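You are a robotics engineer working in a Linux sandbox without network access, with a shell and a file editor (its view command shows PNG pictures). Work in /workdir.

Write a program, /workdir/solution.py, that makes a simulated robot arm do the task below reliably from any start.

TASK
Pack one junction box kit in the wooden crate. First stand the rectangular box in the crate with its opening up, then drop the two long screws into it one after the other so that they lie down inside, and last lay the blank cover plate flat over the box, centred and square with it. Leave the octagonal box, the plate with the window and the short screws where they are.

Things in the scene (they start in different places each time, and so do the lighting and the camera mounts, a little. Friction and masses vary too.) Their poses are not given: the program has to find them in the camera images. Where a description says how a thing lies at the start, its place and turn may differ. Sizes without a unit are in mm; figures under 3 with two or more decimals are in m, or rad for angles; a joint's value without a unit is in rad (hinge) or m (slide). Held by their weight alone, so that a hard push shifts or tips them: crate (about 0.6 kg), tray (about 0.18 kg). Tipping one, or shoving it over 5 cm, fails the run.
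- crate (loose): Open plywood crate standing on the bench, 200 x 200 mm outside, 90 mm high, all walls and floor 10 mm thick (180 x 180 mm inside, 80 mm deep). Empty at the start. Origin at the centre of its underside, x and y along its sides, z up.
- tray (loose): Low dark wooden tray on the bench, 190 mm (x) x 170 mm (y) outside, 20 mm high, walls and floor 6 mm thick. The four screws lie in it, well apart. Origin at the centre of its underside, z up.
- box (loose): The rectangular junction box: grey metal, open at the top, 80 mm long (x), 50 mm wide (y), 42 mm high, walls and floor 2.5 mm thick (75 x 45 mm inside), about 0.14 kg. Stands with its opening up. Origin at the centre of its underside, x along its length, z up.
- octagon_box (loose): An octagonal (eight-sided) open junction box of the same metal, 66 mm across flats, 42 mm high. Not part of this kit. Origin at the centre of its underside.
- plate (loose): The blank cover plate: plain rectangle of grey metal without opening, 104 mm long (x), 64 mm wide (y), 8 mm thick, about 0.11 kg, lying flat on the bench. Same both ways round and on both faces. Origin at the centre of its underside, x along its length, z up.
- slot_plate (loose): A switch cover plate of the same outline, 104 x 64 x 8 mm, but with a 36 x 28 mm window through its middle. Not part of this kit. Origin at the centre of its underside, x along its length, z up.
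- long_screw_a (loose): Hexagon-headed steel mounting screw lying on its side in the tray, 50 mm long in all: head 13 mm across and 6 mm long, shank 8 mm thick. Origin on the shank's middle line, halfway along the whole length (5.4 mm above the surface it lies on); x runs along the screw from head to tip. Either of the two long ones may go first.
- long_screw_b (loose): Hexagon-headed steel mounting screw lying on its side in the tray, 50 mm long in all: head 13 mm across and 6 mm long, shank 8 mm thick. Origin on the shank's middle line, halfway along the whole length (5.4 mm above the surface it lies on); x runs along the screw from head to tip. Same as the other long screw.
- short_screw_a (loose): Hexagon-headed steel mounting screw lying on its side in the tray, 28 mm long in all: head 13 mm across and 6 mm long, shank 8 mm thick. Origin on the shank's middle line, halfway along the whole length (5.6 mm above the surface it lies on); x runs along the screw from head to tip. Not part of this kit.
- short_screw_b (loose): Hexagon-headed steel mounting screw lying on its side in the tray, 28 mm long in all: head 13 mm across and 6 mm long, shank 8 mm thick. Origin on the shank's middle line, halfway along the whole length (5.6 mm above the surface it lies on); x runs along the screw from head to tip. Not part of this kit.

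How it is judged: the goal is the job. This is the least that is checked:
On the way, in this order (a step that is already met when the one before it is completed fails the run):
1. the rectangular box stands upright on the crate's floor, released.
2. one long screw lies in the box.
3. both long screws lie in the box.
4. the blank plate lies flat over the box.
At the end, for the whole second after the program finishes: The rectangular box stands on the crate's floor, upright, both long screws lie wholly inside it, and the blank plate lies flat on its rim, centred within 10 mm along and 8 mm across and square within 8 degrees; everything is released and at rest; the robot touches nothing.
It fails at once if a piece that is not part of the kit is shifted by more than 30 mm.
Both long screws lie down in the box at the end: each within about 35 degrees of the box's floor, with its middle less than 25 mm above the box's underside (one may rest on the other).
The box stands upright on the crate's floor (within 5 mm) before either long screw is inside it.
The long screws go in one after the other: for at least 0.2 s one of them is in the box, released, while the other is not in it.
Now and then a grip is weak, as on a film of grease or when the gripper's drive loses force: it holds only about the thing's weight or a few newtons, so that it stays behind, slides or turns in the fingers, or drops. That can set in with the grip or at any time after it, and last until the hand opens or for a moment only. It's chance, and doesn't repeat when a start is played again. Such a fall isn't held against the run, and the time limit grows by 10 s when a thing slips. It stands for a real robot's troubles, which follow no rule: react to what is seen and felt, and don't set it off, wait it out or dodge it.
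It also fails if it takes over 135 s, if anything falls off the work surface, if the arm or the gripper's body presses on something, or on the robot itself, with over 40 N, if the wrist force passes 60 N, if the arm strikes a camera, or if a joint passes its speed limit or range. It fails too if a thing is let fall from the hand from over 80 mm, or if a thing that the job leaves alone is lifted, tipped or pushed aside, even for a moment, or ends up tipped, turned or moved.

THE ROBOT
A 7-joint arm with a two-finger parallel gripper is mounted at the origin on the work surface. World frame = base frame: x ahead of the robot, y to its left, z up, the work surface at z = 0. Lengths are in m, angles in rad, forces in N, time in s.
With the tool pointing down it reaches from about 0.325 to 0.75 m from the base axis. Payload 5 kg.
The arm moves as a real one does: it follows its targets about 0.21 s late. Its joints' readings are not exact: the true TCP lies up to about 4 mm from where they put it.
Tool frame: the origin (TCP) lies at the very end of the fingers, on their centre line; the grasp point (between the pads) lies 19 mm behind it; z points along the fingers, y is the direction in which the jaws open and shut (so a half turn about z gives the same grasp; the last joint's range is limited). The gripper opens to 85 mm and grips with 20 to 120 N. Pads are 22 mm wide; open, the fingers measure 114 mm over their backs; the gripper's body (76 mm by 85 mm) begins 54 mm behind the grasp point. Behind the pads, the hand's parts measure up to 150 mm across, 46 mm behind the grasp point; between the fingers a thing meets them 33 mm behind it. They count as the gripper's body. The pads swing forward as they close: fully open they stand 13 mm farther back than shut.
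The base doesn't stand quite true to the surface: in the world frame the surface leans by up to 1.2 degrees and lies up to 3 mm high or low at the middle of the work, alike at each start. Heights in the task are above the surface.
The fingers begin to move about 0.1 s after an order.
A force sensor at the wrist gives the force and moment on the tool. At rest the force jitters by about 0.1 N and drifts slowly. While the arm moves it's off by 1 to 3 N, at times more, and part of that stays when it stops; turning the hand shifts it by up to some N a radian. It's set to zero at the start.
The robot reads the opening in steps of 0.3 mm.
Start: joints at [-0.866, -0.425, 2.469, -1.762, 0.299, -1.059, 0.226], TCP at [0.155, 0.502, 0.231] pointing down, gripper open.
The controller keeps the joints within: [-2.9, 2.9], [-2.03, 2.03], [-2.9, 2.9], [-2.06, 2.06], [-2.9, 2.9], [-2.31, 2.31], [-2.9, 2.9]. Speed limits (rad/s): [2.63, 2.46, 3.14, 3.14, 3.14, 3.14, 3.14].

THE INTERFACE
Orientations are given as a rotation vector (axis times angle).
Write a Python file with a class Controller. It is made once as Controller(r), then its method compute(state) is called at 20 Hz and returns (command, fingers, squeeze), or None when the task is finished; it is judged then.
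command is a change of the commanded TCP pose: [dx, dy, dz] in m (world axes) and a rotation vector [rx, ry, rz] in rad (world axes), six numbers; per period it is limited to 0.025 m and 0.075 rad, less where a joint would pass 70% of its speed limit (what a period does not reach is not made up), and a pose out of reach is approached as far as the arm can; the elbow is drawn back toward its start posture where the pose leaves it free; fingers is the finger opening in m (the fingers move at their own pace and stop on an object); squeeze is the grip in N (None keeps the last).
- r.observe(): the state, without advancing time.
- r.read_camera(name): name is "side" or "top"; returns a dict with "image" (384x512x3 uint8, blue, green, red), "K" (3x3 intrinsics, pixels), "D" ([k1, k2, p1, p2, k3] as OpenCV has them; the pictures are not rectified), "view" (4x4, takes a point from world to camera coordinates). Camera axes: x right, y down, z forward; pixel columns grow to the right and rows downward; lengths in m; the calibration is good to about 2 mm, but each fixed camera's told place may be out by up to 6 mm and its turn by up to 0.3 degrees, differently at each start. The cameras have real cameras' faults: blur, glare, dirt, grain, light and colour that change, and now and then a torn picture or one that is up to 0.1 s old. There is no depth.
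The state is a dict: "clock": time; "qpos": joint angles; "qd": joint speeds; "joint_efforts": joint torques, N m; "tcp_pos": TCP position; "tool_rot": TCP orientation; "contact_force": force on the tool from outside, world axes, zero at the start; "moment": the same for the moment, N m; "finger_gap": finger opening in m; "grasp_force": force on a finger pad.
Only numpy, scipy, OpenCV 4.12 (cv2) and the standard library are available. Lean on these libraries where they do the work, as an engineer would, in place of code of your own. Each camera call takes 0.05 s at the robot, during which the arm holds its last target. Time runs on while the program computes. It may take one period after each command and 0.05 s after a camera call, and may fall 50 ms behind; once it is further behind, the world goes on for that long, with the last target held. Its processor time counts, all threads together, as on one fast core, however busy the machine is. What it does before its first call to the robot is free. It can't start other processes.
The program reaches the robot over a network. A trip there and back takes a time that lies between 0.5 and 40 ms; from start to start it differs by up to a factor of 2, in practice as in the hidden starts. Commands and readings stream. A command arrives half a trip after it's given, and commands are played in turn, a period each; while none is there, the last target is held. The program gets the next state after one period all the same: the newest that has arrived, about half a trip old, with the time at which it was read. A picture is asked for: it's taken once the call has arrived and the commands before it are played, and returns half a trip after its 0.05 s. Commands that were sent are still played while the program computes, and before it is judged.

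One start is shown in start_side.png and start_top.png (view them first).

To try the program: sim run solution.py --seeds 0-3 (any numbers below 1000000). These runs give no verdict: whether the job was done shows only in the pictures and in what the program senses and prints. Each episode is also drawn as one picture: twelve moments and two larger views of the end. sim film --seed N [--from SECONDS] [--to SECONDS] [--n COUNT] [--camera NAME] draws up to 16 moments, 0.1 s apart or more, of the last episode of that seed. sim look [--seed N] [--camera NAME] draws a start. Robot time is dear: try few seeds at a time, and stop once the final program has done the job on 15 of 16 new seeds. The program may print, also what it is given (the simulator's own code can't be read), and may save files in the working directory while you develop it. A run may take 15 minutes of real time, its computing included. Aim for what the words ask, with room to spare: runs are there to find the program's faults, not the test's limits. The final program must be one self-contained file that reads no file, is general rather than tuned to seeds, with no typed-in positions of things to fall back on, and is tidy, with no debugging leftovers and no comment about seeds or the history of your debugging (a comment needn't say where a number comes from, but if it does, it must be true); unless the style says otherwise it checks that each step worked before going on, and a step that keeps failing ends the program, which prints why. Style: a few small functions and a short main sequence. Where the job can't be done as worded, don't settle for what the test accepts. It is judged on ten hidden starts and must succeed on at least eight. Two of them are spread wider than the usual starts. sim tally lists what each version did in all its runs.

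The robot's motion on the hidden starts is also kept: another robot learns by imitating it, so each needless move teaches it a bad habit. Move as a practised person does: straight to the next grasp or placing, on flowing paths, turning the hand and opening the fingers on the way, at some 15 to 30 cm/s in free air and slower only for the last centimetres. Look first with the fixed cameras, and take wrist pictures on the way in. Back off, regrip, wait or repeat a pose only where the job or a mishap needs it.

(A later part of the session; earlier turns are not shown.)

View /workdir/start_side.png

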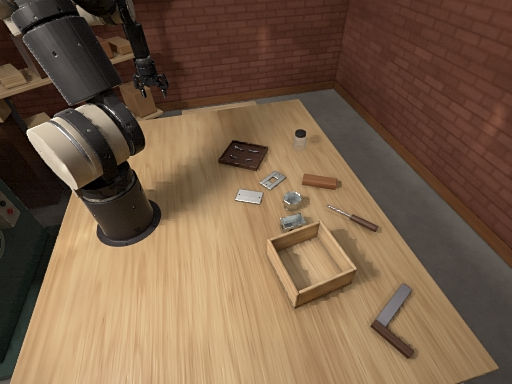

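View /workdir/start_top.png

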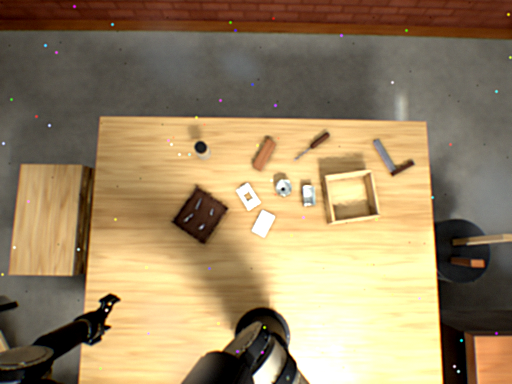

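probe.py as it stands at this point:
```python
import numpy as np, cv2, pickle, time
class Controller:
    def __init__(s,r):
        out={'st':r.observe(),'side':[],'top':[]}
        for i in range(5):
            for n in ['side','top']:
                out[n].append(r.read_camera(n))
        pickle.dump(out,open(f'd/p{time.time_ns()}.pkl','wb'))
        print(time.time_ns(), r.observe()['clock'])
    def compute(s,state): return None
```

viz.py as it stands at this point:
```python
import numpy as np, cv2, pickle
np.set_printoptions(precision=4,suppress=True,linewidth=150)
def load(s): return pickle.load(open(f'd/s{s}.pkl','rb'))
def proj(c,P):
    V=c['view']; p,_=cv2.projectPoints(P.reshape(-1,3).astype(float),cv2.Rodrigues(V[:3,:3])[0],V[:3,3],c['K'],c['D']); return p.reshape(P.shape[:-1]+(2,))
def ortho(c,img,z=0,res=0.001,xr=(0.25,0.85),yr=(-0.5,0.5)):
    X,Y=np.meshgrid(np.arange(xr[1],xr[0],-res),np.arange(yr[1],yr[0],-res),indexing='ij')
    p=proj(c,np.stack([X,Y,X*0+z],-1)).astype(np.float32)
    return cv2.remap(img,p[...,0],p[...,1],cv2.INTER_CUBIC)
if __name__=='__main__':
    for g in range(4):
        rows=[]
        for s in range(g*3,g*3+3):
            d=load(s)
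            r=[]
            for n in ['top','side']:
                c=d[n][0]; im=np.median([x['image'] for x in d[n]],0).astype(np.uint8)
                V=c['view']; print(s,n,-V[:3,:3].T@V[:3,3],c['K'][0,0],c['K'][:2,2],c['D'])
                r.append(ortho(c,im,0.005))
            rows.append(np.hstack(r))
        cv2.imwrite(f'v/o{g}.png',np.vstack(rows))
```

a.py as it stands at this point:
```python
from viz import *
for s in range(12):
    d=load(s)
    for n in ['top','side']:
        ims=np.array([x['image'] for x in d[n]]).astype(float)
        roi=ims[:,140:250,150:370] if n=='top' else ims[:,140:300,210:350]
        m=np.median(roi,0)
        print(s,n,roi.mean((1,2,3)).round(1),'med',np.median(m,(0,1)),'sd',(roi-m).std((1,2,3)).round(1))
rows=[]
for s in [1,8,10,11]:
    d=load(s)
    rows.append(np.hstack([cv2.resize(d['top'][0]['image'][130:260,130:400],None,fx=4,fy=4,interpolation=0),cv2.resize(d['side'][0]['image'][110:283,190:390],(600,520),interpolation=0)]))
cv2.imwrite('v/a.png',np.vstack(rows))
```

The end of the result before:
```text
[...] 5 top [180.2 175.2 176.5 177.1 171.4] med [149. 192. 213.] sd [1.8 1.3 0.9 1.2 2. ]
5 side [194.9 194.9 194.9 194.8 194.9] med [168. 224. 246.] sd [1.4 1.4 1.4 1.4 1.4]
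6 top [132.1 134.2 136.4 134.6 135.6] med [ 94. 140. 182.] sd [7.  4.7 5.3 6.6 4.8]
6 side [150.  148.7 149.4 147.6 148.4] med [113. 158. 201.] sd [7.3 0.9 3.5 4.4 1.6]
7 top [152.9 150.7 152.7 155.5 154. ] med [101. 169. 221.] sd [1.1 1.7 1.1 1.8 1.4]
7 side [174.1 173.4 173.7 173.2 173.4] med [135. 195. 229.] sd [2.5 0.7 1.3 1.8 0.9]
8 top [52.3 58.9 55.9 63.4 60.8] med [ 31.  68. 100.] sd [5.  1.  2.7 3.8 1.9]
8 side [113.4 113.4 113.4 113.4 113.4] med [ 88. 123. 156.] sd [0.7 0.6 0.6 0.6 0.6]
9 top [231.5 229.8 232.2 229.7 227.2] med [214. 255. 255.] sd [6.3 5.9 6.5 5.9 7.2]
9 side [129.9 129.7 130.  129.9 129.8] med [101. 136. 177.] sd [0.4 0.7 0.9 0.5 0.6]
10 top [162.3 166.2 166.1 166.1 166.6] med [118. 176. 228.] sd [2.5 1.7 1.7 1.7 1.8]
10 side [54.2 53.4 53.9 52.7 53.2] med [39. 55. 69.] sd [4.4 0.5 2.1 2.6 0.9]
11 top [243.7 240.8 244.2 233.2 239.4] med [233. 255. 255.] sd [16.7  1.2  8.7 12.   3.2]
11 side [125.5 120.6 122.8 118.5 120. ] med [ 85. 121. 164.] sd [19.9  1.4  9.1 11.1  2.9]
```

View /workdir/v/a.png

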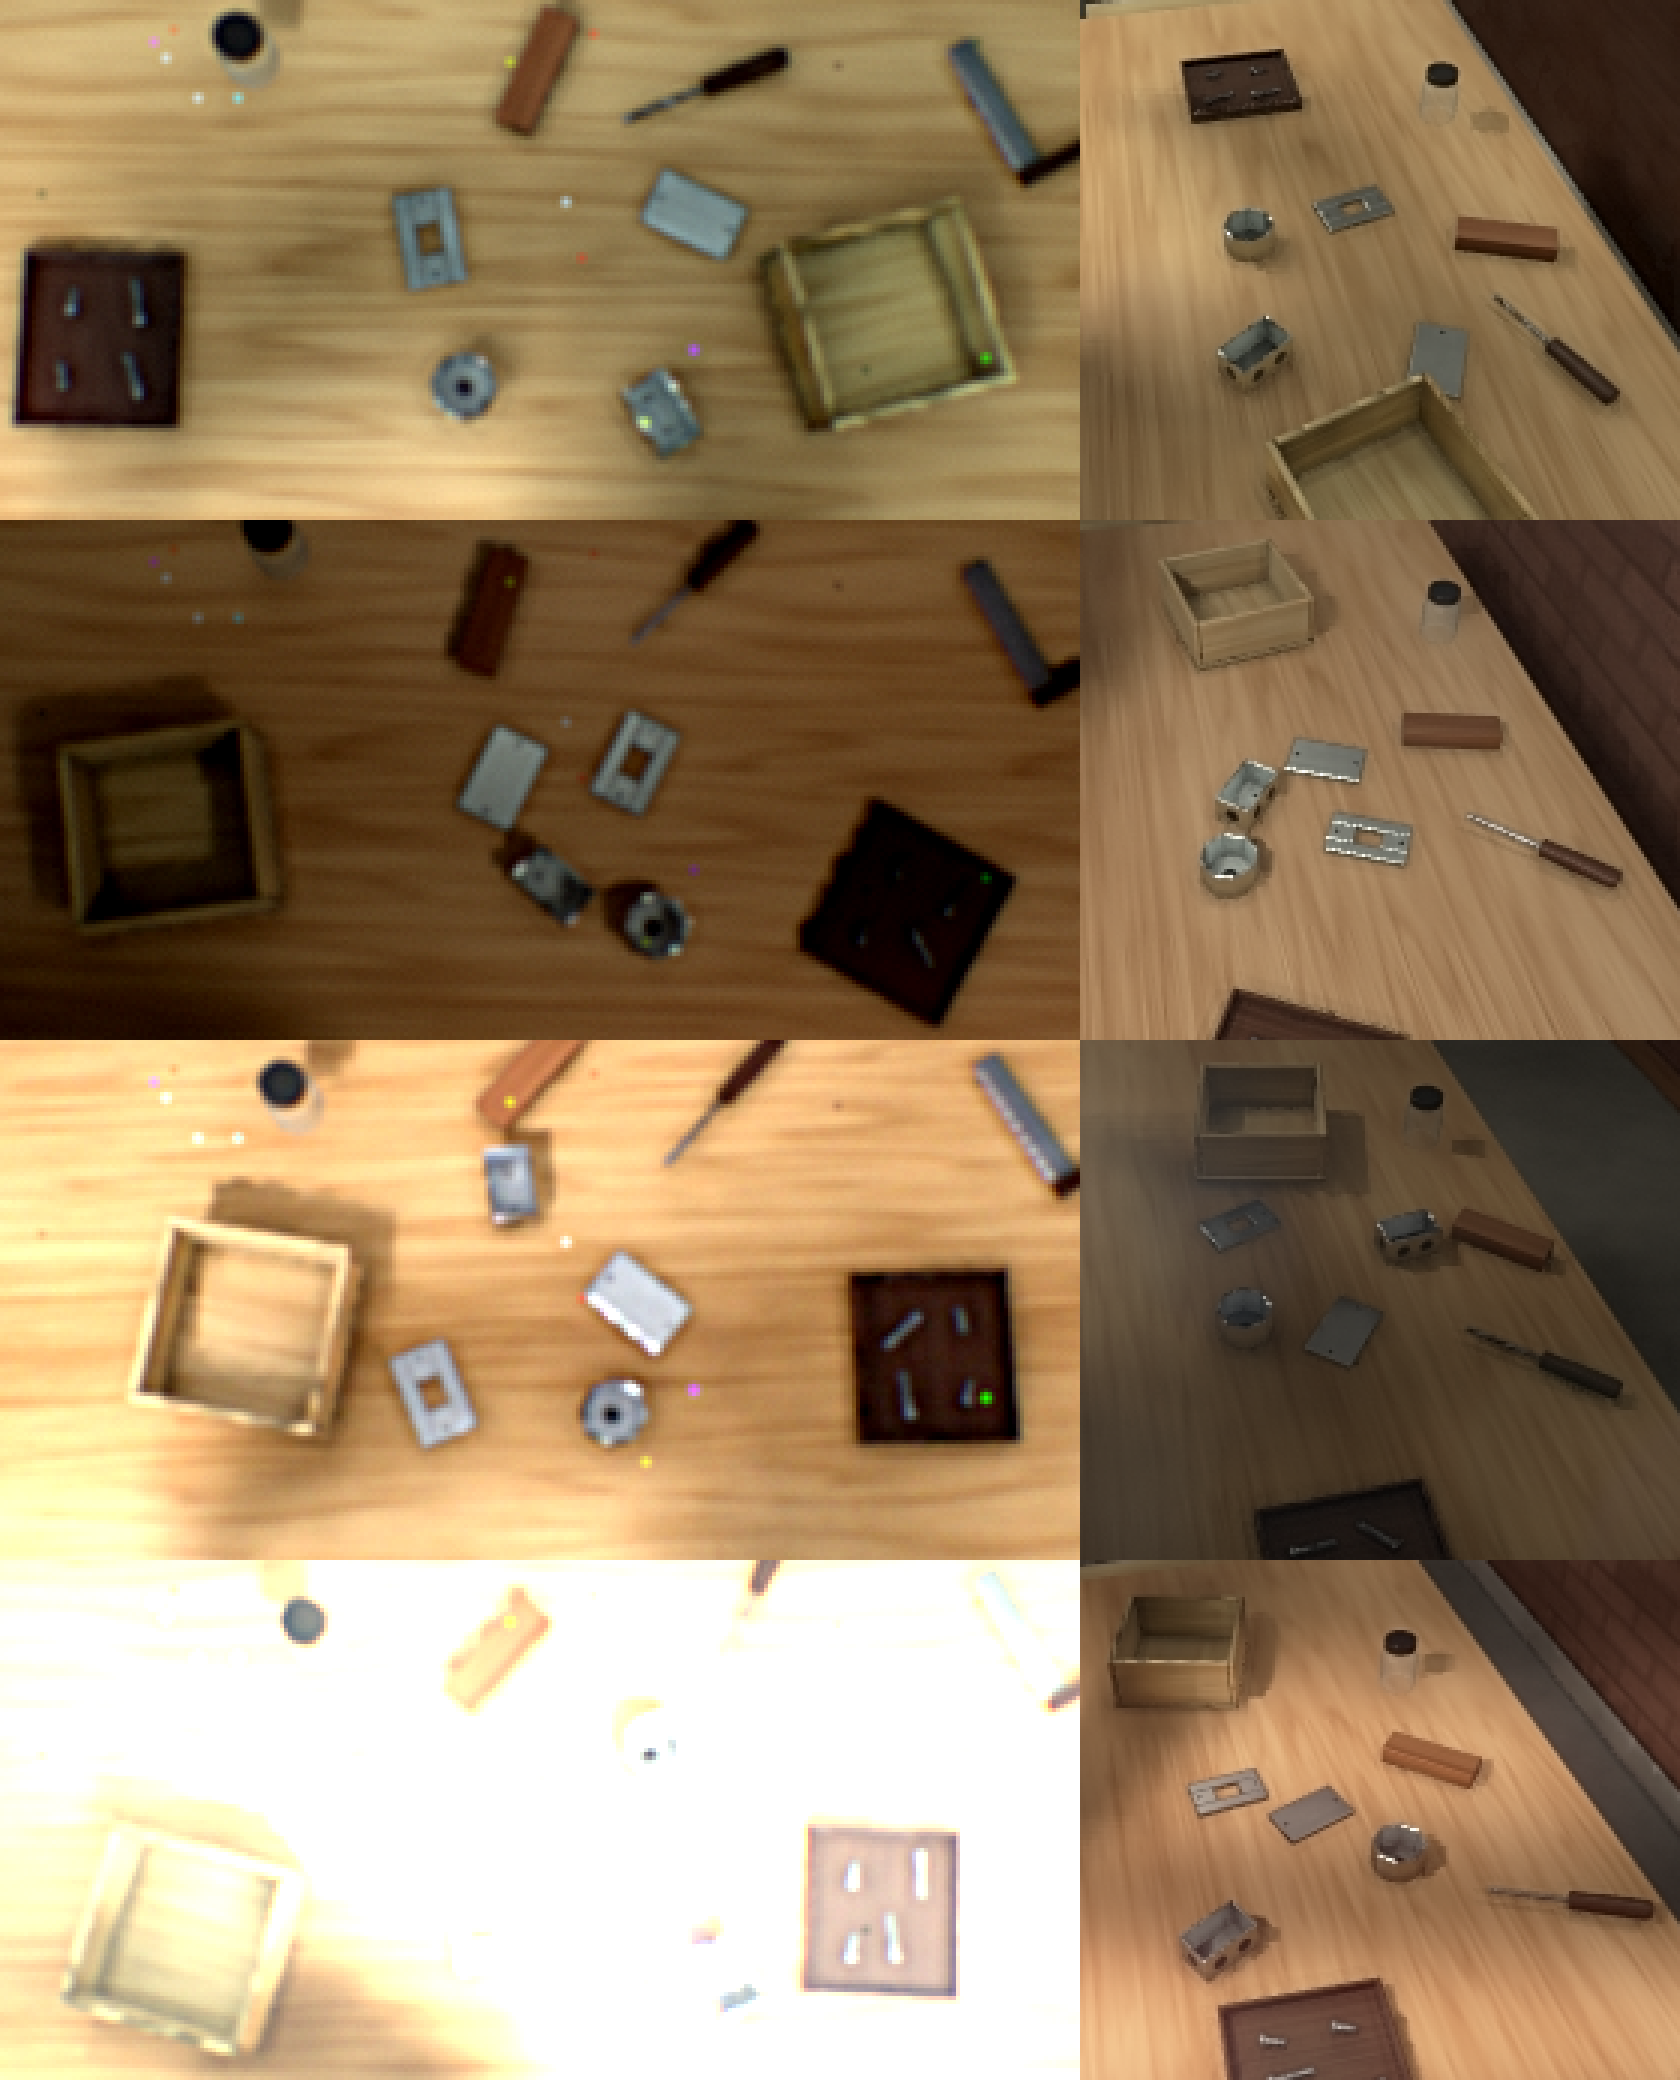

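```bash
cd /workdir; sed -i 's/range(5)/range(4)/' probe.py; for s in $(seq 12 31); do sim run probe.py --seeds $s >/dev/null; mv d/p*.pkl d/s$s.pkl; done
cat > a.py <<'E'
from viz import *
for g in range(2):
  rows=[]
  for s in range(12+g*10,22+g*10):
    d=load(s)
    r=[]
    for n in ['top','side']:
        c=d[n][0]; im=np.median([x['image'] for x in d[n]],0).astype(np.uint8)
        r.append(ortho(c,im,0.005,0.0025,(0.2,0.85),(-0.65,0.65)))
    rows.append(np.hstack(r))
  cv2.imwrite(f'v/a{g}.png',np.hstack([np.vstack(rows[:5]),np.vstack(rows[5:])]))
E
python3 a.py
```

View /workdir/v/a0.png

View /workdir/v/a1.png

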